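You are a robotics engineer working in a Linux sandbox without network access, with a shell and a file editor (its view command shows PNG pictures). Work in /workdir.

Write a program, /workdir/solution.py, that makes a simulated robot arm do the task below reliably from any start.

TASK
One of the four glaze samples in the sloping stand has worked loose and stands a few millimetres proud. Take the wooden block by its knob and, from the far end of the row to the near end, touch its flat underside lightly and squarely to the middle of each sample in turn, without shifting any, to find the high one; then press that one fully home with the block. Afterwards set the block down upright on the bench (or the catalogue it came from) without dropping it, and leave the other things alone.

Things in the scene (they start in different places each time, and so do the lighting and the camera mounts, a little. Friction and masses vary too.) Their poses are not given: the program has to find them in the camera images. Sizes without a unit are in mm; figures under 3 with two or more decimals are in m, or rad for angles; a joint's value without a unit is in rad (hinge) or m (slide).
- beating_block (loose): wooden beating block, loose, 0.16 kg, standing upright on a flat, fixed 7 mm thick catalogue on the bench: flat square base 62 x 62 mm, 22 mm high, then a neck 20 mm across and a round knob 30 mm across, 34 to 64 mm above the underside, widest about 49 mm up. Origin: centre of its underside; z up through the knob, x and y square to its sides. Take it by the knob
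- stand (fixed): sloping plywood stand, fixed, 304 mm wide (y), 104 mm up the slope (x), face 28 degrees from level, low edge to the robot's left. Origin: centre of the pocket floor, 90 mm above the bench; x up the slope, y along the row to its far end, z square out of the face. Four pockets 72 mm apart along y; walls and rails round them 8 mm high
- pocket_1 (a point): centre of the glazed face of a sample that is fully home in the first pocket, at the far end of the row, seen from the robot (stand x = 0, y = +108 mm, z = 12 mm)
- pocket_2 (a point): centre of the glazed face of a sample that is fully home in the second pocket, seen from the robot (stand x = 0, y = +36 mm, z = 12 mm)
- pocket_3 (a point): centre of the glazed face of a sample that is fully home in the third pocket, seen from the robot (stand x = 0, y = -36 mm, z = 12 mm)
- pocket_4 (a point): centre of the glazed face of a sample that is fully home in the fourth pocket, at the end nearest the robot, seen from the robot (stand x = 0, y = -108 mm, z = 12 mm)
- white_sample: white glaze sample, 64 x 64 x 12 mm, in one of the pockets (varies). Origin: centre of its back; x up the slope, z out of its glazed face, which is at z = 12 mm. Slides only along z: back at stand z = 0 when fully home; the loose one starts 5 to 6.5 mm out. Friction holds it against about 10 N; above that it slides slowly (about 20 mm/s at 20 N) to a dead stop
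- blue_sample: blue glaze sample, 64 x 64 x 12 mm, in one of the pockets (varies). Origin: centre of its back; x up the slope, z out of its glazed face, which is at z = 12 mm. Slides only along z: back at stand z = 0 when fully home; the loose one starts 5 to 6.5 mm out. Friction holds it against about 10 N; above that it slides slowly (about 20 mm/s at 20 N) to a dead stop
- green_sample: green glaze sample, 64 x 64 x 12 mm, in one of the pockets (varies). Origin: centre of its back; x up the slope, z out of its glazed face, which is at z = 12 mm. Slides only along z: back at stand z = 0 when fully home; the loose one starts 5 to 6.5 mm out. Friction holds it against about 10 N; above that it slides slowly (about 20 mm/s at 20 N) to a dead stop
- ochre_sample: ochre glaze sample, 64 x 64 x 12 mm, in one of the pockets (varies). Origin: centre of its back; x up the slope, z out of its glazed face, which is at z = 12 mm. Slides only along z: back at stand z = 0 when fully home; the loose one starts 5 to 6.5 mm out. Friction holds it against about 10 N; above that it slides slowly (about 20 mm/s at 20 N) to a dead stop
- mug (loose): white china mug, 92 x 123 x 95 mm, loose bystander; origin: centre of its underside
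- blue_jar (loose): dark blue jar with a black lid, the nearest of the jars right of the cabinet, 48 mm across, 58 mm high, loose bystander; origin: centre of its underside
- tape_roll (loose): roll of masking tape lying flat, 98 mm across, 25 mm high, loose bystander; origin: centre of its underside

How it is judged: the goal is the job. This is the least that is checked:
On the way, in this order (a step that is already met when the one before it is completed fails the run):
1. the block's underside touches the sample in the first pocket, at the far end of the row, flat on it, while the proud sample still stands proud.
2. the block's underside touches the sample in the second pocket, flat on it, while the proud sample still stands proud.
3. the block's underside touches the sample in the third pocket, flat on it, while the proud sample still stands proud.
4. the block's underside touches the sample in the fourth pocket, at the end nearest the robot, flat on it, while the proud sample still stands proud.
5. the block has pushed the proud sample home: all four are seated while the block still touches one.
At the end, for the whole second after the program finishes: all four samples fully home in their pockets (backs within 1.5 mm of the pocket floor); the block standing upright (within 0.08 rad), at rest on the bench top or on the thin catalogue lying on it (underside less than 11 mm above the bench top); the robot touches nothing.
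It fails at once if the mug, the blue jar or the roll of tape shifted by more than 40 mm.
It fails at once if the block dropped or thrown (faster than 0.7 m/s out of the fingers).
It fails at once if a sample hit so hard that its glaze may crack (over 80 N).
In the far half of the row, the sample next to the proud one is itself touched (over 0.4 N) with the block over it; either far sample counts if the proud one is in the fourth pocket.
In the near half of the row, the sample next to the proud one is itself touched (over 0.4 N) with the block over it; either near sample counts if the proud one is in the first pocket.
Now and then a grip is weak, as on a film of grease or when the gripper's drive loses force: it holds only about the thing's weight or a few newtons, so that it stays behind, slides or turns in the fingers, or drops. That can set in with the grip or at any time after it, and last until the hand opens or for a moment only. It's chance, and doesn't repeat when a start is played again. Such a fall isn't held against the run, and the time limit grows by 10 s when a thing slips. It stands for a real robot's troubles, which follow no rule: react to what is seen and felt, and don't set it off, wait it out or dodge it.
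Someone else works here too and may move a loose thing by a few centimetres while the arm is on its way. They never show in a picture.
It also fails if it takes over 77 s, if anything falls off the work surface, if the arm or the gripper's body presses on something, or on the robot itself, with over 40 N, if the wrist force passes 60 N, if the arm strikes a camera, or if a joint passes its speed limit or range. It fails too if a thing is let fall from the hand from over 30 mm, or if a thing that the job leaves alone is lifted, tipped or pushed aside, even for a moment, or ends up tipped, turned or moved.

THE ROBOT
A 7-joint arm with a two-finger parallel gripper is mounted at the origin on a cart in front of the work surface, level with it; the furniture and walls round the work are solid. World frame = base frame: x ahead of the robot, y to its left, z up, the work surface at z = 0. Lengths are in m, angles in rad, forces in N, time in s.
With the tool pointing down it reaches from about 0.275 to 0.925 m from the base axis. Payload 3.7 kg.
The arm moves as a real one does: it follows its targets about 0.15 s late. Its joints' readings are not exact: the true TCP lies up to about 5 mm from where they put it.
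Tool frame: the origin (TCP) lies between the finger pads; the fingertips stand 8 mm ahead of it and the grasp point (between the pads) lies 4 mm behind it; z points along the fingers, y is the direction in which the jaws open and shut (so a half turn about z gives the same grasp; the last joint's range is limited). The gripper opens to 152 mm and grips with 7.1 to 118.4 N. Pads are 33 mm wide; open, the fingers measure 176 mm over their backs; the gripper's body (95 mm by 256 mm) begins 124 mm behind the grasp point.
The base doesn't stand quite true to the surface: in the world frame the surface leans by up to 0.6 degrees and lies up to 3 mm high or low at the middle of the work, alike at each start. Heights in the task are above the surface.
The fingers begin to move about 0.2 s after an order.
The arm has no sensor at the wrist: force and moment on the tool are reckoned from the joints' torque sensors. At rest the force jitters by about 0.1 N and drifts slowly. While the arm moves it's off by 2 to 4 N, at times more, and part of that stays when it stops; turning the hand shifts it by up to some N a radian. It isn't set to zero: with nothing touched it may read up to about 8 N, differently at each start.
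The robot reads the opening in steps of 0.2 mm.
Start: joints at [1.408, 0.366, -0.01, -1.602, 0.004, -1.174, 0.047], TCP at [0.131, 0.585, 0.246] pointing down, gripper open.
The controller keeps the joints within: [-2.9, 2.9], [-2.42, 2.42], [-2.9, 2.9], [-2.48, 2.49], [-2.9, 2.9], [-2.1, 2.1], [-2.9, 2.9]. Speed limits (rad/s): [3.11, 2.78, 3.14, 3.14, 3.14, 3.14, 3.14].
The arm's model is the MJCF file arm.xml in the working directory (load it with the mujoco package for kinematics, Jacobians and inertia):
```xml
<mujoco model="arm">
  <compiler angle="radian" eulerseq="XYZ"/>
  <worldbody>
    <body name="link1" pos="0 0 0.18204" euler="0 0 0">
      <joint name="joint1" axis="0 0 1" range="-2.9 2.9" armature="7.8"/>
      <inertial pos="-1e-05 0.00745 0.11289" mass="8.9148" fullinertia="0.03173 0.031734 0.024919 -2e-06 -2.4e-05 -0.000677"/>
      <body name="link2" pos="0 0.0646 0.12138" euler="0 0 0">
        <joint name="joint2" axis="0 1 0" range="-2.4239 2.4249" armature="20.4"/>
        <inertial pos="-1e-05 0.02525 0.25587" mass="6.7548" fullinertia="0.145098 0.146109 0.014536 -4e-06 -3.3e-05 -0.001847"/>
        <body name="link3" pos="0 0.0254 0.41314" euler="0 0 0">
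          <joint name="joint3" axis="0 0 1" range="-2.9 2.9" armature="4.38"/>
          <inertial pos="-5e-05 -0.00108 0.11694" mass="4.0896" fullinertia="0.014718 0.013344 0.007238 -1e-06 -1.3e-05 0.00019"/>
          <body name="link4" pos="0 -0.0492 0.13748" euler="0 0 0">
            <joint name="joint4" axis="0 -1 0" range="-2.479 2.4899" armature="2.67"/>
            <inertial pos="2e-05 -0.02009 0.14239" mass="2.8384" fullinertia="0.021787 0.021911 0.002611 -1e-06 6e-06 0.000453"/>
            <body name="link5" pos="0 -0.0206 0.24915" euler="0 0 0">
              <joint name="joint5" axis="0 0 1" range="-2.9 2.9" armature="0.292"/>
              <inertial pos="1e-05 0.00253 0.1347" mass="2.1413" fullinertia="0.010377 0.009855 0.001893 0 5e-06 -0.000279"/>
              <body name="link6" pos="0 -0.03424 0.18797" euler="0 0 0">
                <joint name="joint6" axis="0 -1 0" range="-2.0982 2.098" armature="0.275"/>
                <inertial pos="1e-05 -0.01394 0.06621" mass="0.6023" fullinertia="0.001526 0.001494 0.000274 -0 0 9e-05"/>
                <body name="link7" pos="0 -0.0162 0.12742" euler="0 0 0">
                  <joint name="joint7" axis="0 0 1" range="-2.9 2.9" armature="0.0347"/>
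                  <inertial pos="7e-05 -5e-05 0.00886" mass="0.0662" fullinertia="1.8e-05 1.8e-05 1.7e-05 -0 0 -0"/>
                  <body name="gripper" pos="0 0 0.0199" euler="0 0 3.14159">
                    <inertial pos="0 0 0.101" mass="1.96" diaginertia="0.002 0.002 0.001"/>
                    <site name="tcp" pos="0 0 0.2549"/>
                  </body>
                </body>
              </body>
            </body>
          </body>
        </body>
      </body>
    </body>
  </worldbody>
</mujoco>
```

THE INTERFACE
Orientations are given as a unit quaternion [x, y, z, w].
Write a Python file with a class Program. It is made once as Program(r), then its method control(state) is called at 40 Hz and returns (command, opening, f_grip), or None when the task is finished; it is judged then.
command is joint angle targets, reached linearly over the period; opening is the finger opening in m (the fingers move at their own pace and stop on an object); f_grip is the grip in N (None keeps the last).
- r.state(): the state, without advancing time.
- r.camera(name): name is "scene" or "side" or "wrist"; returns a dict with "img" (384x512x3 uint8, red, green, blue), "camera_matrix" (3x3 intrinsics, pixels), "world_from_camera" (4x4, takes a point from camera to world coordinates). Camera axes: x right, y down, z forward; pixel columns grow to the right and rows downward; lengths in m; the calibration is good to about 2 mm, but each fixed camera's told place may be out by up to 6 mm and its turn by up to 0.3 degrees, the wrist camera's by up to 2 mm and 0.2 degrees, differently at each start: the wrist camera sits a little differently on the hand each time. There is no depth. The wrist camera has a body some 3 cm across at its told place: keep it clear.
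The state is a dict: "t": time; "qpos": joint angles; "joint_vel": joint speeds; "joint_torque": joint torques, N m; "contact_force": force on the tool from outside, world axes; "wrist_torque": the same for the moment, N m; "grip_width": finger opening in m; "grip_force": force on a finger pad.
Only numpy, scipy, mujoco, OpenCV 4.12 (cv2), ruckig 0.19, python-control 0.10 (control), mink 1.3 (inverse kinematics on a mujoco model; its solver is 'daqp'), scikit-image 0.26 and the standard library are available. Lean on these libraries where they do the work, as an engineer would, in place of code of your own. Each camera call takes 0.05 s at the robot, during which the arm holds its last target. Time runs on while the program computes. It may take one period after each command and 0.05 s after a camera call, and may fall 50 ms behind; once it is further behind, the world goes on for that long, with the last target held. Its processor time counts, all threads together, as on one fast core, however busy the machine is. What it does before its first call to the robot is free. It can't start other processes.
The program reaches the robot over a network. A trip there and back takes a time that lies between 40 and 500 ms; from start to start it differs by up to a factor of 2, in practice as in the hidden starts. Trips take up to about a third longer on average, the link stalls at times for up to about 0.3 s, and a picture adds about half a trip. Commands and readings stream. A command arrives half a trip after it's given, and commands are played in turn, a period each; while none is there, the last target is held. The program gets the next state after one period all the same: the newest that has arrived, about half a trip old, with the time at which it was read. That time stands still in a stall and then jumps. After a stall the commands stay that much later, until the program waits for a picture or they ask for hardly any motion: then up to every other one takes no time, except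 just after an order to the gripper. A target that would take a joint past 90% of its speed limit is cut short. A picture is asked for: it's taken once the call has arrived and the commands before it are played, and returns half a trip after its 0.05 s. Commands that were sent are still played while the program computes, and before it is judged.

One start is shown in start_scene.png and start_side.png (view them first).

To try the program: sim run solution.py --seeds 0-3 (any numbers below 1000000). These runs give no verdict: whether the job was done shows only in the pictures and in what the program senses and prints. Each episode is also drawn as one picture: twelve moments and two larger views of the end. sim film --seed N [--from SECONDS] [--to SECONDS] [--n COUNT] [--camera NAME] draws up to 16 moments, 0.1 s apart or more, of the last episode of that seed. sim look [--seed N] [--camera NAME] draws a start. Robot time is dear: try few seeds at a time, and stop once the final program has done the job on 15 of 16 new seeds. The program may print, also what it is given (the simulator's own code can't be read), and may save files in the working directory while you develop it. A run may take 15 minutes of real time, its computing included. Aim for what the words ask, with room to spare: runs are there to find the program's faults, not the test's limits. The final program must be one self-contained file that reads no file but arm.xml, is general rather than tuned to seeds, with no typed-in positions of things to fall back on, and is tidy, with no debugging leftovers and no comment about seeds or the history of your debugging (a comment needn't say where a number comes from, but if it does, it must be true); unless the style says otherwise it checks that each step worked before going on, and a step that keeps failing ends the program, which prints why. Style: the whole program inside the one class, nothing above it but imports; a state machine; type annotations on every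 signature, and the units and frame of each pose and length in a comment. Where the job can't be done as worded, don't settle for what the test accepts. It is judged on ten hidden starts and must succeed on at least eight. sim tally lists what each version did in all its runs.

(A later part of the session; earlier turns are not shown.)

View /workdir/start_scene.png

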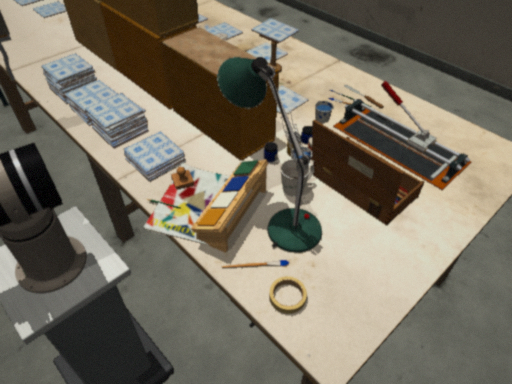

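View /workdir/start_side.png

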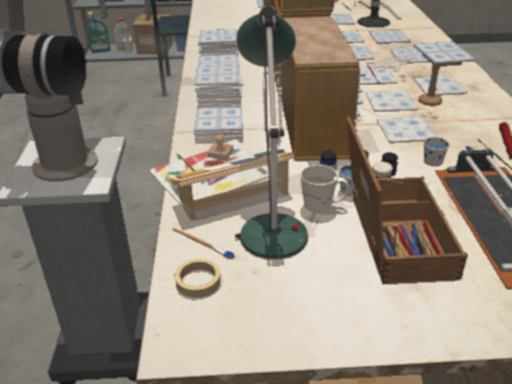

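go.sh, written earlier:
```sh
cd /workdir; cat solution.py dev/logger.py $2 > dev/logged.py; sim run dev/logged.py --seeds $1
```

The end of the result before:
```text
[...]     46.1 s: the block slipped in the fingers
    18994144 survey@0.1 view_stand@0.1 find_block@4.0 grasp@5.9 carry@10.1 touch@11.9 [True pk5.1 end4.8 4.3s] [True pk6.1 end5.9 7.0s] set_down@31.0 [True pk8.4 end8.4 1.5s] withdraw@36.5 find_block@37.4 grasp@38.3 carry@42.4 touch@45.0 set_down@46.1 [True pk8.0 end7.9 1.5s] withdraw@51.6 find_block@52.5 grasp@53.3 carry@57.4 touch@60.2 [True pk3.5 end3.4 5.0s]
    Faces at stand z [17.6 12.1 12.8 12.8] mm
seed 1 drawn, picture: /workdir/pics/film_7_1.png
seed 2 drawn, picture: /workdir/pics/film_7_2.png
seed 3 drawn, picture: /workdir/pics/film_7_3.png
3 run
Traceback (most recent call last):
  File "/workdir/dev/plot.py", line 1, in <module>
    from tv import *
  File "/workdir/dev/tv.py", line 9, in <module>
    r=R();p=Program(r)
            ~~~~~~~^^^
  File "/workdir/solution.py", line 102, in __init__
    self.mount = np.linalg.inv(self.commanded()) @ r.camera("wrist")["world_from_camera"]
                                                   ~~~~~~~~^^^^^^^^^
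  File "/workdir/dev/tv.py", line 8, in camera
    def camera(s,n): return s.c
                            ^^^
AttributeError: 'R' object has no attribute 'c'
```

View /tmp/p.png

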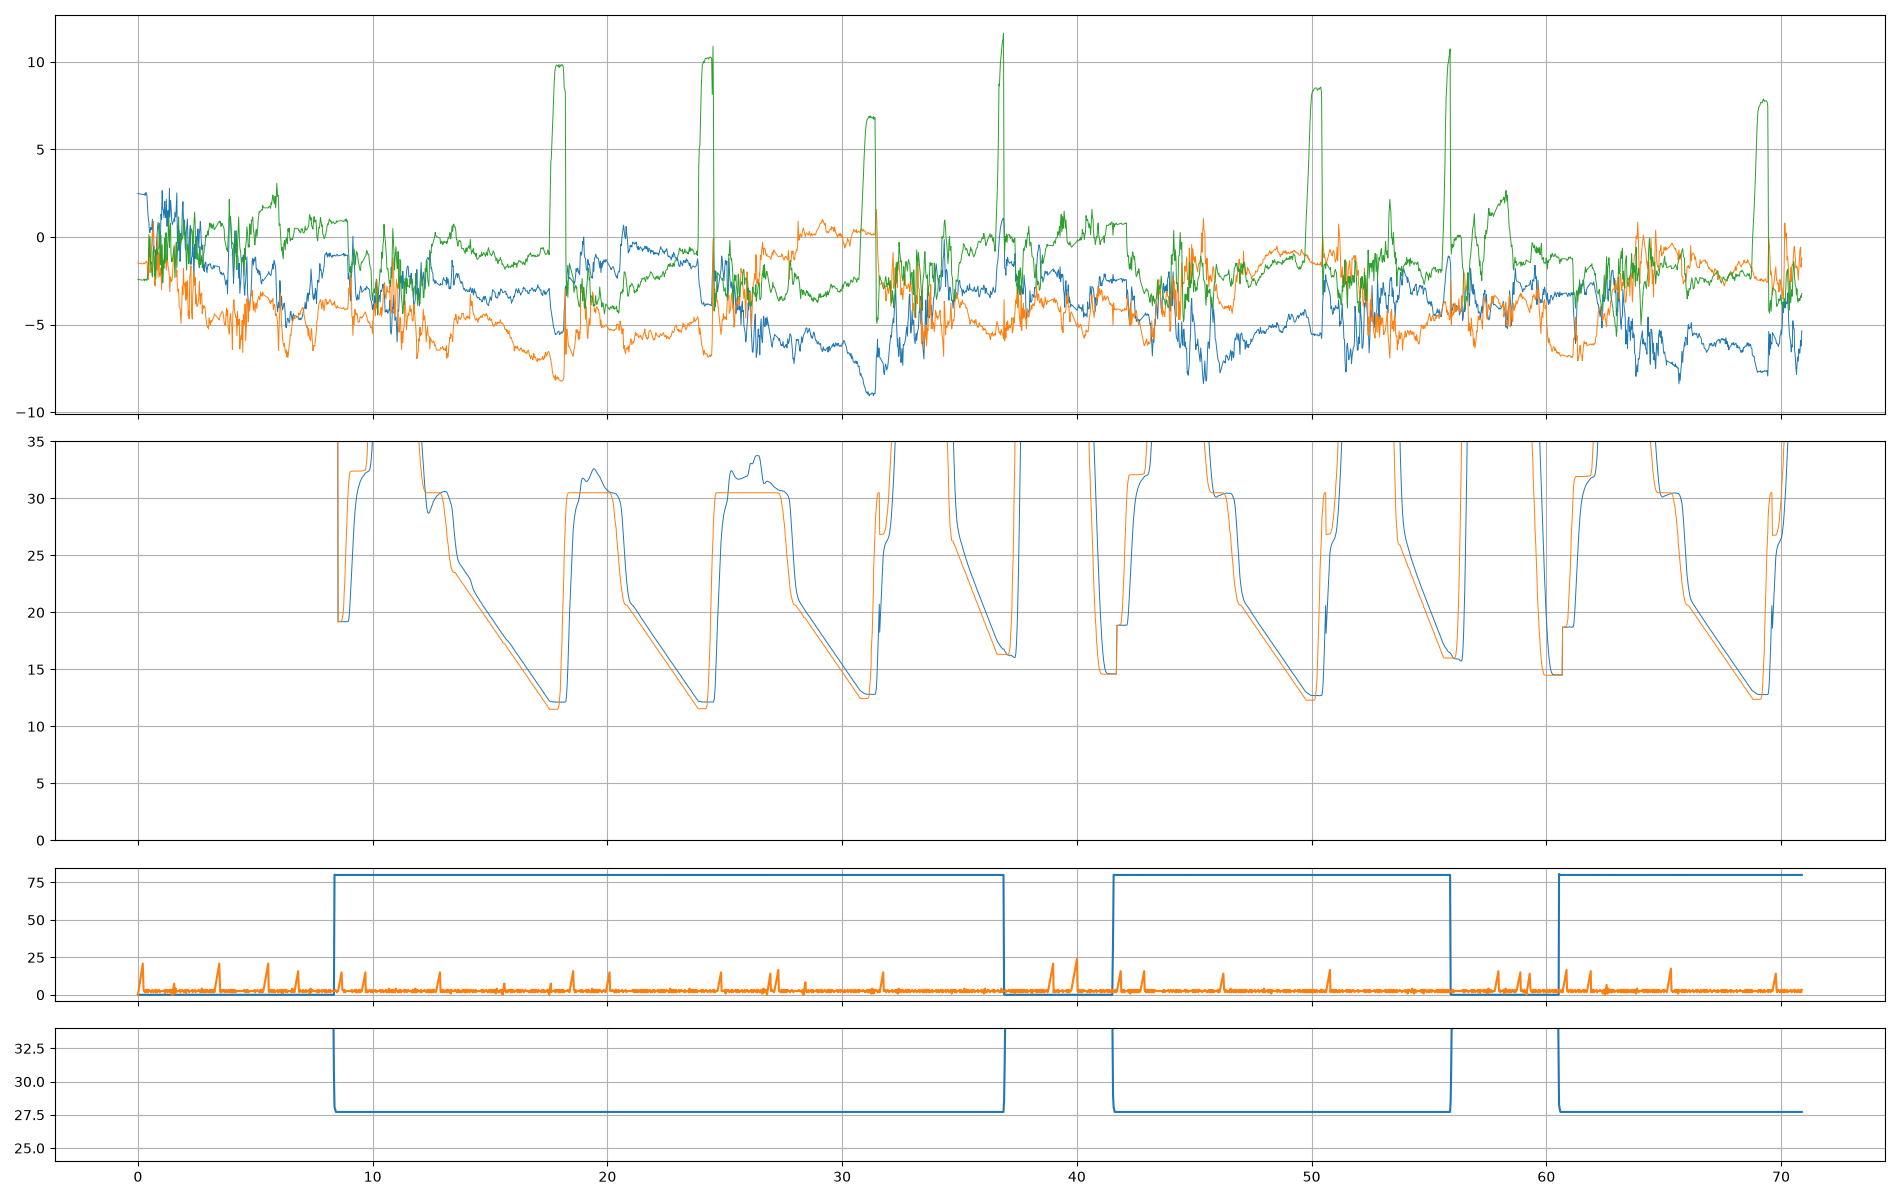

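```bash
cd /workdir; python - <<'E'
s=open('dev/tv.py').read()
s=s.replace("    s={'t':0,'qpos':np.zeros(7),'grip_width':.15}\n","    d=pickle.load(open(glob.glob('dev/p0_*.pkl')[0],'rb'));s=d['st'];c=d['wrist']\n");open('dev/tv.py','w').write(s)
s=open('dev/fake.py').read()
s=s.replace("class R:\n","class R:\n    def camera(s,n): return dict(world_from_camera=np.eye(4))\n");open('dev/fake.py','w').write(s)
s=open('dev/plot.py').read()
s=s.replace("np.linalg.inv(fk(v['st']['qpos']))@B","p.mount@np.linalg.inv(v['world_from_camera'])@B").replace("I[:24]","I[:16]");open('dev/plot.py','w').write(s)
E
python dev/plot.py 18994209 | grep -v find; cp /tmp/p.png /tmp/p2.png;  python dev/plot.py 18994144
```

View /tmp/p2.png

View /tmp/a.png

```text
6.8 grasp 0.91 [453.1   8.3   5.5   9.6  -0.   -0. ]
8.7 grasp 0.94 [-1.8 -1.2 -1.5 -0.  -0.  -0.1]
9.8 grasp 0.96 [ 0.2  0.2 -1.   0.3 -0.1  0.1]
13.0 touch 0.97 [-0.1  0.8 -1.   0.8  0.2  0.4]
20.7 touch 0.98 [-0.4  0.7 -1.   0.8  0.6  0.7]
22.2 touch 0.95 [-0.2  0.8 -1.2  0.9  0.4  0.4]
29.5 touch 0.98 [-0.4  0.8 -0.4  0.9  0.5  0.6]
32.2 touch 0.89 [-0.7 -0.   0.  -0.   0.9  0.2]
38.9 touch 0.98 [-0.6  0.5 -0.5  0.6  0.7  0.5]
40.1 touch 0.98 [-0.3  0.6 -1.3  0.7  0.4  0.4]
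42.9 touch 0.96 [-0.1  0.7 -0.8  0.8  0.2  0.3]
43.4 press 0.96 [-0.1  0.6 -1.4  0.8  0.2  0.4]
48.6 press 0.97 [-0.1  0.7 -1.1  0.8  0.2  0.3]
56.6 withdraw 0.84 [452.7   5.6   5.6  11.3  -0.    0. ]
6.1 find_block 0.89 [465.2  22.8   5.5  15.5   0.   -0. ]
7.2 grasp 0.93 [465.1  22.7   4.7  15.3   0.    0. ]
9.2 grasp 0.97 [-0.7 -0.8 -1.4 -0.  -0.   0.3]
10.2 grasp 0.99 [-0.1  0.  -0.6  0.   0.1  0.1]
13.4 touch 0.99 [-0.1  0.1 -0.1  0.1  0.1 -0.2]
19.0 touch 0.88 [-1.  -0.2  0.5 -0.2  1.1  0.4]
20.4 touch 0.90 [ 1.1 -0.   2.1 -0.  -1.2  1. ]
28.8 touch 0.98 [-0.   0.1  0.3  0.   0.  -0.2]
31.2 touch 0.78 [-1.  -3.   3.7 -3.3  1.  -2.6]
38.4 find_block 0.85 [465.6  23.9   5.3  17.9  -0.    0. ]
39.6 grasp 0.93 [465.3  23.9   4.5  17.7  -0.    0. ]
41.5 grasp 0.97 [-0.9 -0.7 -1.4 -0.  -0.   0.3]
42.5 grasp 0.99 [ 0.   0.1 -0.6  0.1  0.  -0. ]
46.2 touch 0.68 [-1.2 -3.4  3.8 -3.6  1.1 -3.4]
53.5 find_block 0.84 [466.   25.3   5.3  21.   -0.    0. ]
54.7 grasp 0.92 [465.7  25.3   4.4  20.9  -0.    0. ]
56.6 grasp 0.97 [-0.9 -0.7 -1.4 -0.  -0.   0.3]
57.6 grasp 0.99 [ 0.   0.1 -0.6  0.1  0.  -0.1]
61.4 touch 0.99 [-0.4 -0.1 -0.2 -0.1  0.5 -0.2]
68.0 touch 0.93 [-0.5 -1.4  1.4 -1.6  0.6 -1.3]
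69.2 touch 0.97 [-0.3 -0.1 -0.2 -0.1  0.4 -0.1]
```

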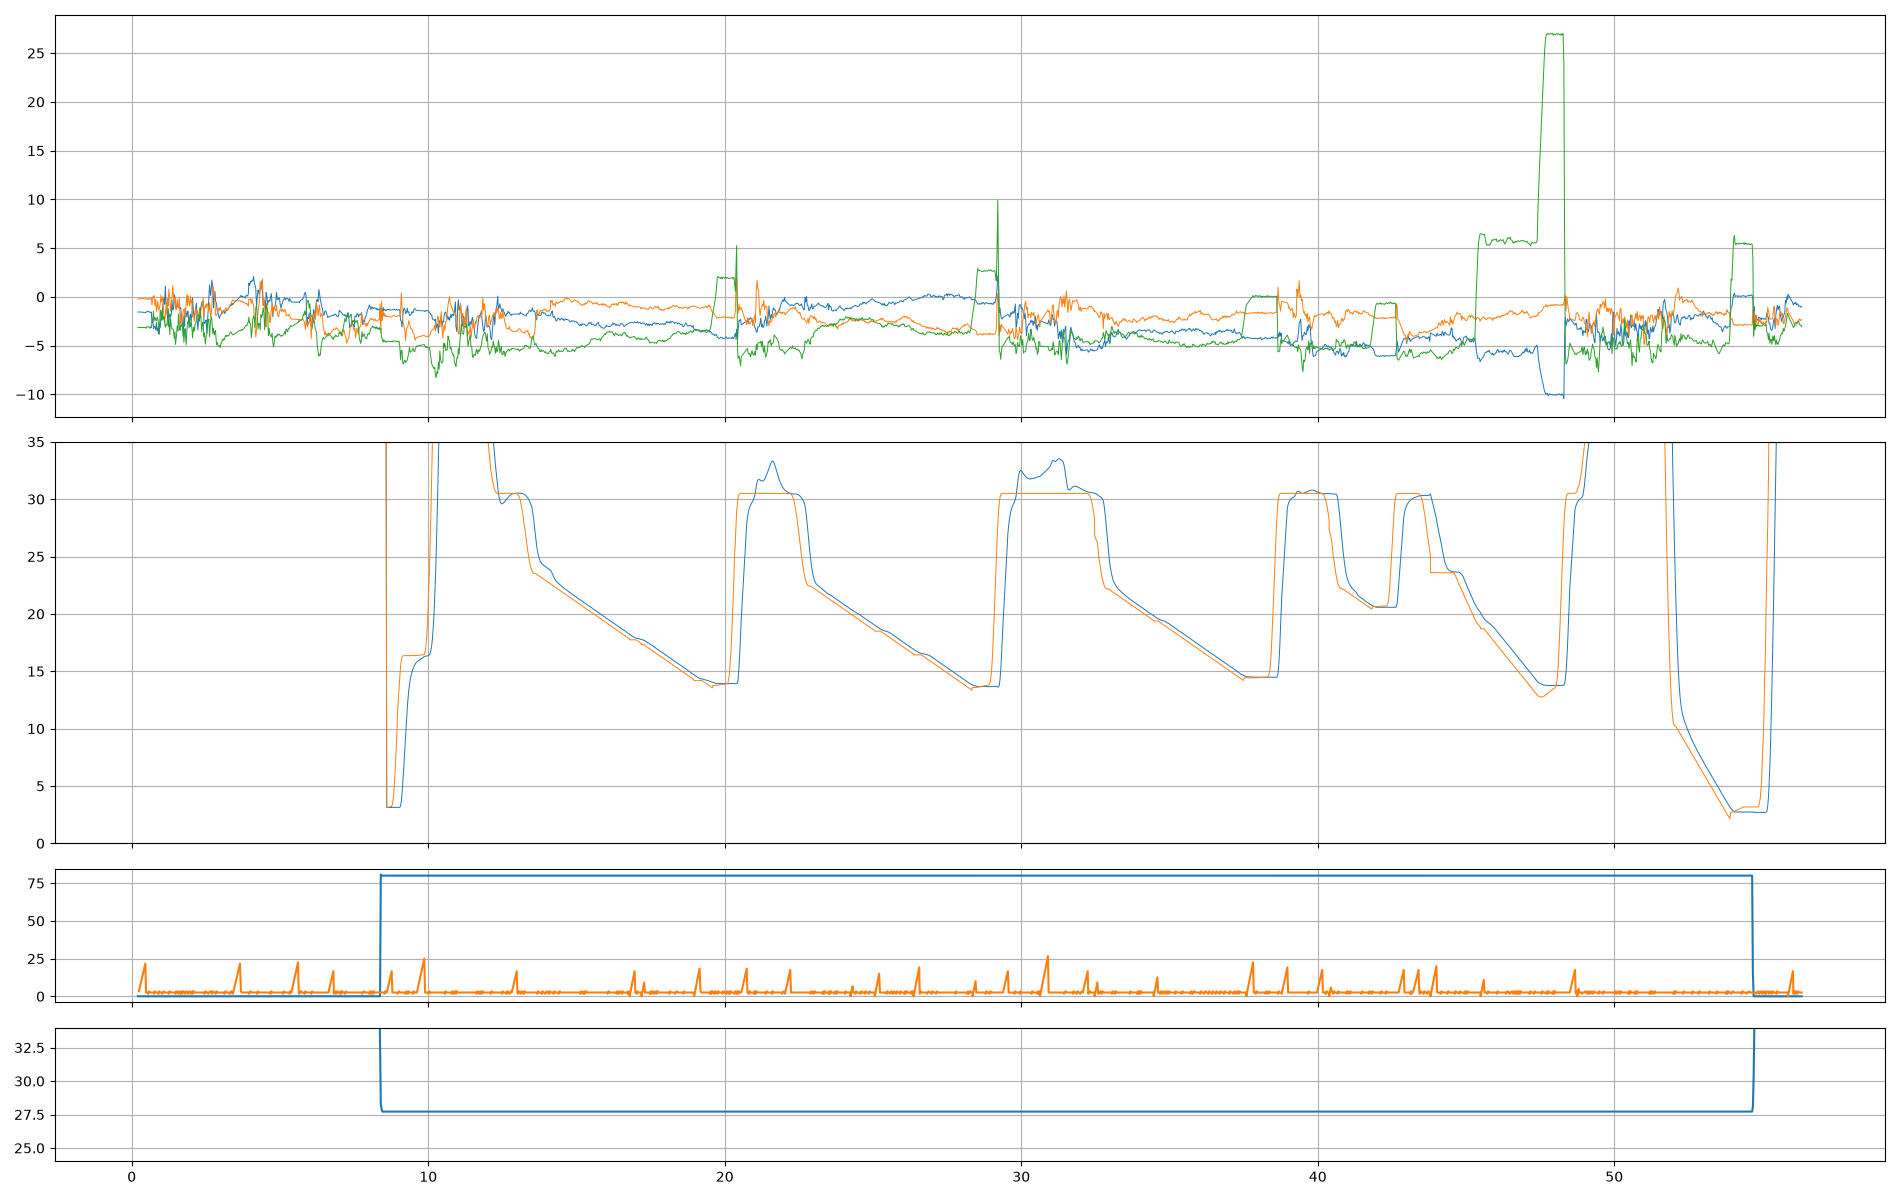

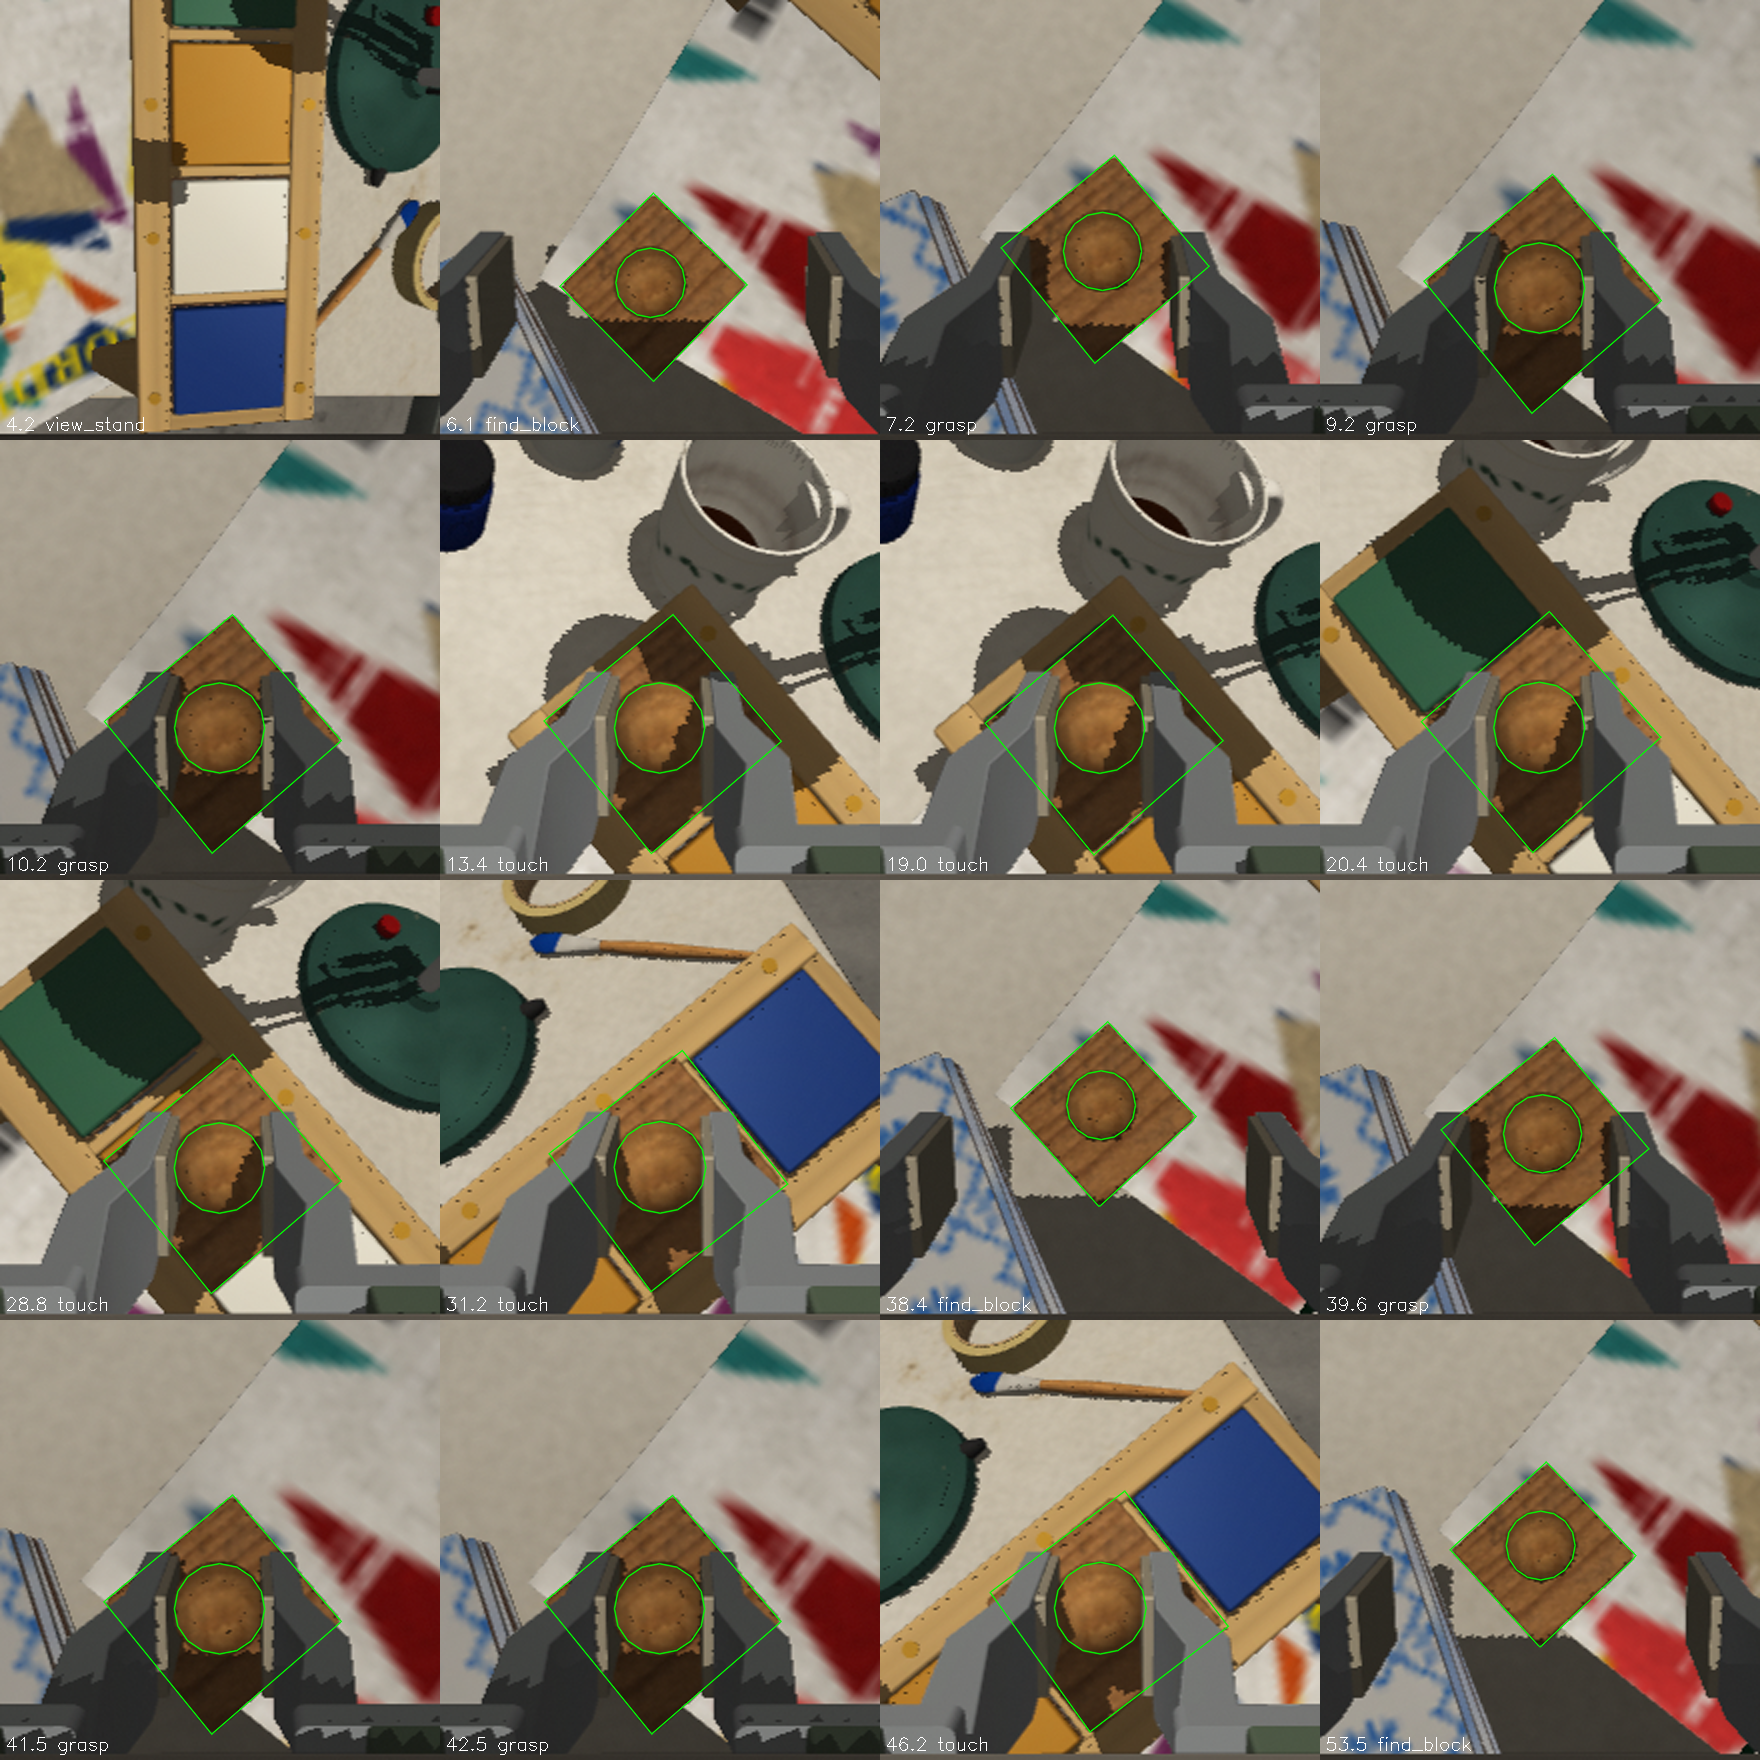

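```bash
cd /workdir; cat > dev/centre.py <<'E'
# block offset from the pocket centre, from pictures that show block and neighbouring sample together
from tv import *
def view(v):
    r.c=v;r.s=v['st'];return p.picture(v['name'])
def centre(D):
  out=[]
  for v in D['V']:
    if v['state'] not in('touch',) or v['name']!='wrist':continue
    w=view(v);B=w['tool']@v['held_view'];S=v['stand'];l=(np.linalg.inv(S)@B)[:3,3];k=np.argmin(abs(np.array(p.POCKET_Y)-l[1]))
    if k not in(1,2):continue
    p.paint(w['hidden'],p.block_outline(w,B)[0]);j=0 if k==1 else 3
    rim=p.dashes(.032*np.array([(1,1,0),(-1,1,0),(-1,-1,0),(1,-1,0)]));mid=np.array([0,p.POCKET_Y[j],.015])
    col=np.median(p.sample(w['chroma'],p.project(w,p.placed(S,mid+.5*rim[None,:,0]))),1)
    S2,g=f0(w,S,(.01,.01,.01,.001,.001,.05),(8,4,3),lambda _:rim+mid,col);E=np.linalg.inv(S2)@B
    out.append('p%d(%.1f %.1f %.1f°)'%(k+1,E[0,3]*1e3,(E[1,3]-p.POCKET_Y[k])*1e3,np.degrees(np.arctan2(E[1,0],E[0,0])-p.POCKET_TURN[k])))
  return out
if __name__=='__main__':
  for f in sorted(glob.glob('dev/logs/*.pkl'),key=os.path.getmtime)[-int(sys.argv[1]):]: print(f[9:-4],*centre(pickle.load(open(f,'rb')))[:6])
E
python dev/centre.py 4; cat > dev/t5.py <<'E'
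from centre import *
D=pickle.load(open('dev/logs/18994209.pkl','rb'));L=D['L'];n=D['stand'][:3,2];t=np.array([l[0]['t'] for l in L])
for t0 in (20.0,28.85,38.2,42.2):
  i=np.searchsorted(t,t0);q=L[i][1];fk(q);J=np.zeros((6,7));mujoco.mj_comPos(m,dd);mujoco.mj_jacSite(m,dd,J[:3],J[3:],0);K=J.copy();K[:,1]=0;v=np.r_[n,0,0,0]
  print(q,'\n lever',n@J[:3],'\n fixed',np.linalg.pinv(K)@v,'\n minnorm',np.linalg.pinv(J)@v)
i=np.searchsorted(t,28.85)
for l in L[i:i+18]: print('%.3f %.1f'%(l[0]['t'],l[0]['contact_force']@n),((l[1]-L[i][0]['qpos'])*1e3).round(1),((l[0]['qpos']-L[i][0]['qpos'])*1e3).round(1))
E
python dev/t5.py
```

```text
18870227 p2(0.6 0.6 0.2°) p2(2.1 -8.4 -0.6°) p3(0.3 -1.3 0.3°) p3(1.9 -8.9 -0.0°) p3(-0.1 -2.3 -0.0°) p3(1.8 -9.0 -0.2°)
18994225 p2(0.6 0.7 0.3°) p2(1.8 -8.6 -0.5°) p3(0.4 -1.3 0.4°) p3(1.9 -8.6 -0.1°)
18994209 p2(3.8 0.4 -0.1°) p2(2.9 -8.2 -0.7°) p3(2.3 -2.2 0.1°) p3(3.9 -9.9 -0.3°)
18994144 p2(1.5 1.0 0.3°) p2(2.9 -7.8 -0.3°) p3(1.2 -0.8 0.4°) p3(0.8 0.0 0.4°) p3(0.7 -0.5 0.4°) p3(2.0 -3.4 0.2°)
[ 1.0805  1.15   -1.4104 -2.1305  1.6328 -0.474  -1.0121] 
 lever [ 0.2217 -0.2031 -0.3488  0.194   0.0281  0.08   -0.    ] 
 fixed [ 2.0343  0.     -1.933   0.4582 -4.9235 -0.9473  5.1584] 
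 minnorm [ 2.0105  0.4458 -2.3162  0.4584 -4.6504 -1.5167  5.0328]
[ 1.0621  1.15   -1.4932 -2.2847  1.8489 -0.5745 -1.3249] 
 lever [ 0.1878 -0.1598 -0.3246  0.1558  0.0502  0.0368 -0.    ] 
 fixed [ 2.4912 -0.     -2.1755  0.6532 -5.3833 -0.1506  5.6682] 
 minnorm [ 2.6012 -0.753  -1.6343  0.6654 -5.4204  0.79    5.5007]
[ 1.1171  1.15   -1.2221 -2.0826  0.3998 -0.5911  1.7586] 
 lever [ 0.1529 -0.0888 -0.3072  0.0322 -0.1057 -0.0282  0.    ] 
 fixed [ 1.6807 -0.     -2.42    0.5805  0.8616 -2.551  -1.5098] 
 minnorm [ 1.6515 -0.7651 -1.6975  0.3856 -0.7889 -2.2092  0.1326]
[ 1.1566  1.15   -1.2789 -2.2264  0.5253 -0.5107  1.5963] 
 lever [ 0.119  -0.0284 -0.2845 -0.0039 -0.0961 -0.0039 -0.    ] 
 fixed [ 1.9673 -0.     -2.6593  0.5599 -0.0042 -2.8679 -0.8223] 
 minnorm [ 2.0012 -0.4511 -2.2531  0.446  -1.0367 -2.611   0.2702]
28.858 2.6 [ 0.6 -0.  -0.2  0.2 -1.7 -0.1  1.6] [0. 0. 0. 0. 0. 0. 0.]
28.883 2.7 [ 0.6 -0.  -0.2  0.2 -1.8 -0.1  1.7] [ 0.  0.  0.  0.  0. -0. -0.]
28.908 2.8 [ 0.7 -0.  -0.3  0.2 -1.9 -0.1  1.7] [ 0. -0. -0.  0. -0.  0.  0.]
28.925 2.7 [ 0.9 -0.  -0.5  0.3 -2.3 -0.1  2.2] [ 0.  0.  0.  0. -0. -0. -0.]
28.958 2.7 [ 1.5 -0.  -1.   0.4 -3.7 -0.2  3.6] [-0.  0.  0.  0. -0. -0. -0.]
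28.983 2.8 [ 2.7 -0.  -2.1  0.7 -6.3 -0.2  6.4] [ 0.  -0.   0.   0.1  0.  -0.  -0. ]
29.008 2.6 [  4.7  -0.   -3.8   1.3 -10.5  -0.4  10.9] [ 0. -0.  0.  0.  0. -0. -0.]
29.033 2.6 [  7.5  -0.   -6.2   2.  -16.6  -0.6  17.3] [ 0.  -0.  -0.   0.1  0.  -0.  -0. ]
29.058 2.6 [ 11.   -0.   -9.3   2.9 -24.2  -0.8  25.2] [ 0.  0. -0.  0.  0. -0. -0.]
29.083 2.7 [ 14.9  -0.  -12.7   4.  -32.7  -1.2  34.2] [ 0.  -0.  -0.   0.  -0.  -0.1 -0. ]
29.108 2.7 [ 19.1  -0.  -16.4   5.1 -41.9  -1.6  43.8] [ 0.  -0.1 -0.   0.   0.  -0.   0. ]
29.133 2.2 [ 23.4  -0.  -20.2   6.3 -51.2  -2.1  53.6] [-0.  -0.   0.   0.   0.  -0.   1.4]
29.158 1.6 [ 27.6  -0.  -23.8   7.4 -60.3  -2.5  63.1] [ 0.  -0.  -0.   0.1  0.   0.   3.4]
29.183 4.6 [ 31.5  -0.  -27.3   8.5 -68.8  -3.   71.9] [-0.  -0.  -0.1  0.1 -0.9 -0.   6.5]
29.208 9.9 [ 34.9  -0.  -30.2   9.5 -76.2  -3.5  79.7] [ 0.3 -0.  -0.2  0.2 -3.8  0.  10.6]
29.233 2.6 [ 37.6  -0.  -32.6  10.2 -82.1  -3.9  85.9] [ 1.1 -0.  -0.5  0.1 -8.3  0.  15.7]
29.258 -5.6 [ 39.5  -0.  -34.3  10.8 -86.2  -4.1  90.2] [  2.5   0.   -1.2  -0.  -14.7  -0.1  21.7]
29.283 -5.7 [ 40.6  -0.  -35.3  11.1 -88.7  -4.3  92.8] [  4.6   0.   -2.6   0.  -22.2  -0.   28.7]
```

```bash
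cd /workdir; cat > dev/t6.py <<'E'
from centre import *
for f in sorted(glob.glob('dev/logs/*.pkl')):
  L=pickle.load(open(f,'rb'))['L'];t=np.array([l[0]['t'] for l in L]);q=np.array([l[0]['qpos'] for l in L]);v=np.array([l[0]['joint_vel'] for l in L]);c=np.array([l[1] for l in L])
  ok=np.convolve(abs(np.gradient(t)-.025)>.011,np.r_[np.zeros(25),np.ones(30)],'same')==0
  print([round(float(np.median(((c-q)[:,j]/v[:,j])[ok&(abs(v[:,j])>.06)&(abs(np.gradient(c[:,j])*40/v[:,j]-1)<.3)])),3) if j!=1 else round(float(np.median(((c-q)[:,j]/v[:,j])[abs(v[:,j])>.2])),3) for j in range(7)])
  # area method over the first swing
  i=[l[2] for l in L].index('find_block');print('   ',((c-q)[:i].sum(0)*.025/(c[i-1]-q[0])).round(3))
  # lifts
  z=[]
  for a in range(1,len(L)-40):
    if L[a][2]=='touch' and abs(c[a]-c[a-12]).max()<.002 and abs(c[a+1]-c[a]).max()>.0003 and abs(c[a+10]-c[a]).max()>.02 and (not z or a>z[-1]+30): z.append(a)
  for a in z[:4]:
    b=a+np.argmax(abs(c[a:a+16,4]-c[a,4]));d=c[b]-c[a];u=(q[a:a+24]-q[a])/d
    print('      ',np.array([np.interp(.3,np.maximum.accumulate(u[:,j]),t[a:a+24])-t[a] if abs(d[j])>.006 else np.nan for j in range(7)]).round(3))
E
python dev/t6.py 2>/dev/null
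```

```text
[0.248, 0.249, 0.247, 0.243, 0.234, 0.251, 0.225]
    [0.339 0.265 0.237 0.235 0.254 0.268 0.247]
       [0.453   nan 0.45  0.708 0.398 0.455 0.375]
       [0.358   nan 0.497   nan 0.347   nan 0.348]
       [0.443   nan 0.449 0.642 0.395 0.586 0.374]
       [0.437   nan 0.41  0.556 0.441 0.394 0.365]
[0.274, 0.233, 0.26, 0.248, 0.245, 0.268, 0.235]
    [0.299 0.257 0.242 0.246 0.247 0.263 0.238]
       [0.466   nan 0.459   nan 0.398 0.428 0.372]
       [0.507   nan 0.52    nan 0.337 0.575 0.337]
       [0.456   nan 0.472 0.641 0.399 0.504 0.383]
       [0.43    nan 0.426 0.444 0.435 0.429 0.426]
[0.258, 0.228, 0.248, 0.25, 0.241, 0.265, 0.233]
    [0.416 0.259 0.24  0.249 0.247 0.26  0.238]
       [0.306   nan 0.5     nan 0.315 0.575 0.314]
       [0.446   nan 0.45  0.669 0.389 0.47  0.373]
       [0.366   nan 0.508   nan 0.351   nan 0.352]
       [0.435   nan 0.446 0.579 0.387   nan 0.37 ]
[0.253, 0.24, 0.242, 0.231, 0.234, 0.249, 0.224]
    [0.317 0.261 0.235 0.234 0.249 0.263 0.242]
       [0.447   nan 0.444 0.707 0.388 0.446 0.37 ]
       [0.367   nan 0.502   nan 0.356   nan 0.356]
       [0.439   nan 0.447 0.628 0.387 0.598 0.368]
       [0.426   nan 0.398 0.551 0.428 0.382 0.353]
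```

```bash
cd /workdir; cat > dev/ed.py <<'E'
class Ed:
    def __init__(s,f='solution.py'): s.f=f;s.s=open(f).read()
    def __call__(s,a,b):
        assert a in s.s,a
        s.s=s.s.replace(a,b)
    def span(s,a,b,new):
        i=s.s.index(a);j=s.s.index(b,i) if b else len(s.s);s.s=s.s[:i]+new+s.s[j:]
    def save(s): open(s.f,'w').write(s.s)
E
PYTHONPATH=dev python - <<'E'
from ed import Ed
e=Ed()
e('''        height = self.underside_height()
        yield from self.move(self.over(pocket, self.travel_height()))
''','''        height = self.underside_height()
        yield from self.lift_off(pocket)
''')
e('''down stand z
        yield from self.move(self.over(pocket, self.travel_height()))
''','''down stand z
        yield from self.lift_off(pocket)
''')
e('''    def wait(''','''    def lift_off(self, pocket: int) -> Generator[None, None, None]:
        """Leave a sample gently: the joints don't break free together, so haste would scrape it."""
        yield from self.move(self.over(pocket, self.underside_height() + 0.002), speed=0.007)
        yield from self.move(self.over(pocket, self.travel_height()), speed=0.04)

    def wait(''')
e("return self.FACE_Z + self.PROUD_MAX + 0.012","return self.seated_height() + self.PROUD_MAX + 0.009")
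e.span("    def highest_face","    def travel_height",'''    def seated_height(self) -> float:
        """Stand z (m) that a seated face may reach, going by the pictures and the touches."""
        return min([self.FACE_Z + 0.003] + self.heights)

''')
e("        start = self.highest_face() + 0.002  # m, stand z\n",'''        proud_met = np.ptp(self.heights or [0.0]) > self.PROUD_MIN - 0.001
        start = self.seated_height() + (0.004 if proud_met else self.PROUD_MAX + 0.0025)  # m, stand z
''')
e("len(resting) == 20","len(resting) == 14");e("resting[-8:]) > 0.7 * self.TOUCH_FORCE","resting[-6:]) > 0.7 * self.TOUCH_FORCE")
e('''    def fit_block(self, view: dict, start: np.ndarray,
                  spread: Sequence[float])''','''    def fit_block(self, view: dict, start: np.ndarray, spread: Sequence[float],
                  reaches: Sequence[int] = (9, 5, 3))''')
e("spread, (9, 5, 3), outline","spread, reaches, outline")
e.span("    def fit_held_block",None,'''    def fit_held_block(self, view: dict) -> Optional[np.ndarray]:
        """Pose of the held block, tool frame: as it was taken, or swung about the jaw axis."""
        spread = (0.001, 0.001, 0.002, 0.1, 0.1, 0.1)
        fits = [self.fit_block(view, view["tool"] @ self.held_view, spread, (2, 3))]
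        if fits[0][1] < 0.7:
            pivot = self.pose((0, 0, -self.GRASP_BACK))  # tool frame
            for angle in np.radians(np.arange(-30, 31, 15)):
                swung = pivot @ self.pose((0, 0, 0), "y", angle) @ np.linalg.inv(pivot)
                block, agreement = self.fit_block(view, view["tool"] @ swung @ self.held_view, spread)
                fits.append((block, agreement - 0.15))
        block, agreement = max(fits, key=lambda fit: fit[1])
        return np.linalg.inv(view["tool"]) @ block if agreement > 0.45 else None
''')
e('''self.fit_held_block(self.picture("wrist"), self.held_view, tilting=True)''','''self.fit_held_block(self.picture("wrist"))''')
e('''            seen = self.fit_held_block(self.picture("wrist"), self.hold, tilting=False)
            if self.knob_in_fingers() and seen is not None:
                self.held_view, self.holding = seen, True
''','''            view = self.picture("wrist")
            seen = self.fit_resting_block(view, view["tool"] @ self.hold)
            if self.knob_in_fingers() and seen is not None:
                self.held_view, self.holding = np.linalg.inv(view["tool"]) @ seen, True
''')
e("self.move(self.raised(hand, 0.015))","self.move(self.raised(hand, 0.012), speed=0.03)")
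e.save()
e=Ed('dev/logger.py')
e("view, start, spread):","view, *a):");e("fit_block(view,start,spread)","fit_block(view,*a)")
e("    def control(",'''    def lift_off(s, k):
        n=s.stand[:3,2]; i=len(s.L); lat=(np.linalg.inv(s.stand)@s.tool()@s.hold)[:2,3]-[0,s.POCKET_Y[k]]
        yield from super().lift_off(k); F=np.array([l[0]['contact_force']@n for l in s.L[i-1:]])
        s.tr.append('(+%.1f lat%.1f)'%(F.max()-F[0],np.linalg.norm(lat)*1e3))
    def control(''');e.save()
e=Ed('dev/fake.py');e("def fit_held_block(s,v,a,tilting): return a","def fit_held_block(s,v): return s.held_view");e("def picture(s,n): return {}","def picture(s,n): return {'tool':s.tool()}");e.save()
E
cat > dev/held.py <<'E'
from centre import *
for f in sorted(glob.glob('dev/logs/*.pkl'),key=os.path.getmtime)[-int(sys.argv[1]):]:
  o=[]
  for v in pickle.load(open(f,'rb'))['V']:
    if v['holding'] and v['name']=='wrist':
      p.wood=v['wood'];p.held_view=v['held_view'];ag.clear();h=p.fit_held_block(view(v));o.append('%.2f:'%ag[0]+('None' if h is None else '%.1f/%.1f'%tuple(np.array(p.apart(h,p.held_view))*[1e3,57])))
  print(f[9:-4],*o)
E
python dev/held.py 4; bash dev/go.sh 3-8
```

```text
18870227 0.99:0.7/0.1 0.99:0.3/0.3 0.97:1.7/1.3 0.94:1.8/1.6 0.99:0.3/0.3 0.99:0.6/0.4 0.99:0.6/0.4 0.98:0.8/0.1 0.97:0.5/0.5 0.99:0.5/0.3 0.98:0.8/0.1 0.96:0.6/0.6 0.99:0.5/0.2
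18994225 0.99:0.7/0.1 0.99:0.3/0.2 0.97:1.6/1.1 0.96:1.7/1.6 0.98:0.3/0.3 0.99:0.5/0.5 0.99:0.7/0.5 0.96:0.4/0.5 1.00:0.5/0.5 0.96:0.5/0.4 0.96:0.4/0.3
18994209 0.95:1.1/0.3 0.97:1.2/0.9 0.98:1.3/1.2 0.95:1.5/1.0 0.98:1.0/1.1 0.89:0.7/0.8 0.98:1.0/1.0 0.98:1.5/0.9 0.96:1.1/0.9 0.97:1.5/0.9 0.97:1.3/0.9
18994144 0.99:0.6/0.1 0.98:0.1/0.2 0.89:0.9/0.9 0.91:2.3/1.6 0.98:0.3/0.2 0.99:0.5/0.5 0.99:0.6/0.1 0.99:0.4/0.5 0.99:0.6/0.1 0.99:0.4/0.5 0.94:2.0/2.1 0.97:0.4/0.4
seed 3: ran (62.08 s, 0.25 s of it while the program computed)
  peaks (forces smoothed over 0.04 s; joint_speed as a share of its limit): {'wrist_N': 23.53, 'joint_speed': 0.7}; upsets: ['beating_block was moved 25 mm at 2.1 s']
  printed:
    Faces at stand z [17.6 12.1 12.8 12.9] mm
    Pressed the sample in pocket 1 in by 5.7 mm
    Job done.
    19347390 survey@0.1 view_stand@0.1 find_block@4.0 grasp@5.9 carry@10.3 touch@12.2 [True pk5.3 end5.2 4.5s] (+1.6 lat0.4) [True pk5.7 end5.4 7.1s] (+10.4 lat0.2) [True pk4.3 end4.2 2.3s] (+0.2 lat0.1) [True pk3.8 end3.7 2.2s] (+0.2 lat0.1) press@44.6 (+0.2 lat2.6) set_down@53.5 [True pk11.9 end11.0 2.1s] withdraw@59.0 done@60.5
seed 4: ran (63.05 s, 0.28 s of it while the program computed)
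  peaks (forces smoothed over 0.04 s; joint_speed as a share of its limit): {'wrist_N': 28.64, 'joint_speed': 0.7}
  printed:
    Faces at stand z [13.8 13.8 14.7 20. ] mm
    Pressed the sample in pocket 4 in by 5.7 mm
    Job done.
    19348675 survey@0.1 view_stand@0.1 find_block@3.4 grasp@5.3 carry@9.5 touch@11.4 [True pk6.7 end6.5 6.3s] (+9.7 lat0.3) [True pk8.9 end8.4 5.7s] (+12.0 lat0.2) [True pk4.5 end4.3 5.4s] (+0.2 lat0.1) [True pk5.4 end5.3 1.9s] (+0.1 lat0.1) press@46.6 (+0.1 lat0.5) set_down@53.0 [True pk15.8 end15.0 2.6s] withdraw@60.0 done@61.5
seed 5: ran (78.96 s, 0.27 s of it while the program computed)
  peaks (forces smoothed over 0.04 s; joint_speed as a share of its limit): {'wrist_N': 30.83, 'joint_speed': 0.7}
  printed:
    9.8 s: the block slipped in the fingers
    18.5 s: the block slipped in the fingers
    Faces at stand z [14.  19.8 14.2 14.1] mm
    19348642 survey@0.1 view_stand@0.1 find_block@3.5 grasp@5.6 set_down@9.8 [True pk10.4 end9.9 1.4s] withdraw@12.1 find_block@13.0 grasp@13.8 set_down@18.5 [True pk4.6 end4.3 2.4s] withdraw@22.2 find_block@23.1 grasp@24.4 carry@28.8 touch@31.0 [True pk5.0 end4.8 6.6s] (+2.0 lat0.3) [True pk6.2 end6.0 2.3s] (+3.0 lat0.3) [True pk3.7 end3.6 2.6s] (+0.2 lat0.1) [True pk4.2 end4.1 2.7s] (+0.1 lat0.1) press@61.4
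    Pressed the sample in pocket 2 in by 6.2 mm
    Job done.
    19348642 survey@0.1 view_stand@0.1 find_block@3.5 grasp@5.6 set_down@9.8 [True pk10.4 end9.9 1.4s] withdraw@12.1 find_block@13.0 grasp@13.8 set_down@18.5 [True pk4.6 end4.3 2.4s] withdraw@22.2 find_block@23.1 grasp@24.4 carry@28.8 touch@31.0 [True pk5.0 end4.8 6.6s] (+2.0 lat0.3) [True pk6.2 end6.0 2.3s] (+3.0 lat0.3) [True pk3.7 end3.6 2.6s] (+0.2 lat0.1) [True pk4.2 end4.1 2.7s] (+0.1 lat0.1) press@61.4 (+3.2 lat1.9) set_down@70.1 [True pk11.9 end11.4 2.4s] withdraw@76.0 done@77.4
seed 6: ran (63.66 s, 0.23 s of it while the program computed)
  peaks (forces smoothed over 0.04 s; joint_speed as a share of its limit): {'wrist_N': 34.4, 'joint_speed': 0.7}
  printed:
    Faces at stand z [10.9 11.1 12.2 18.7] mm
    Pressed the sample in pocket 4 in by 6.5 mm
    Job done.
    19348612 survey@0.1 view_stand@0.1 find_block@3.6 grasp@5.7 carry@9.7 touch@11.8 [True pk9.5 end9.5 8.6s] (+5.7 lat0.4) [True pk9.5 end8.9 5.6s] (+4.3 lat0.3) [True pk5.0 end4.9 4.8s] (+0.2 lat0.0) [True pk4.4 end4.3 1.1s] (+0.2 lat0.2) press@47.9 (+0.2 lat2.7) set_down@54.8 [True pk9.7 end8.9 2.1s] withdraw@60.6 done@62.1
seed 7: ran (63.11 s, 0.24 s of it while the program computed)
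  peaks (forces smoothed over 0.04 s; joint_speed as a share of its limit): {'wrist_N': 26.45, 'joint_speed': 0.7}
  printed:
    Faces at stand z [12.7 13.  13.9 19.5] mm
    Pressed the sample in pocket 4 in by 5.4 mm
    Job done.
    19412878 survey@0.1 view_stand@0.1 find_block@3.5 grasp@5.4 carry@10.1 touch@12.1 [True pk6.2 end6.1 6.8s] (+4.0 lat0.4) [True pk7.2 end6.9 5.4s] (+14.9 lat0.4) [True pk4.8 end4.7 4.8s] (+0.1 lat0.1) [True pk4.0 end3.8 1.8s] (+1.8 lat0.2) press@47.2 (+0.1 lat0.7) set_down@53.3 [True pk12.6 end8.4 2.2s] withdraw@59.8 done@61.4
seed 8: ran (66.13 s, 0.19 s of it while the program computed)
  peaks (forces smoothed over 0.04 s; joint_speed as a share of its limit): {'wrist_N': 32.27, 'joint_speed': 0.7}; upsets: ['beating_block was moved 16 mm at 5.1 s']
  printed:
    Faces at stand z [12.1 12.1 13.3 19. ] mm
    Pressed the sample in pocket 4 in by 5.9 mm
    Job done.
    19416974 survey@0.1 view_stand@0.1 find_block@4.3 grasp@6.7 carry@11.2 touch@13.3 [True pk6.6 end6.5 7.6s] (+12.3 lat0.2) [True pk8.3 end7.9 5.5s] (+6.1 lat0.2) [True pk4.3 end4.2 5.0s] (+0.1 lat0.1) [True pk5.0 end4.7 1.7s] (+0.2 lat0.1) press@49.6 (+0.1 lat0.8) set_down@57.0 [True pk13.8 end12.9 2.2s] withdraw@63.1 done@64.6
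seed 3 drawn, picture: /workdir/pics/film_13_3.png
seed 4 drawn, picture: /workdir/pics/film_13_4.png
seed 5 drawn, picture: /workdir/pics/film_13_5.png
seed 6 drawn, picture: /workdir/pics/film_13_6.png
seed 7 drawn, picture: /workdir/pics/film_13_7.png
seed 8 drawn, picture: /workdir/pics/film_13_8.png
6 run
```

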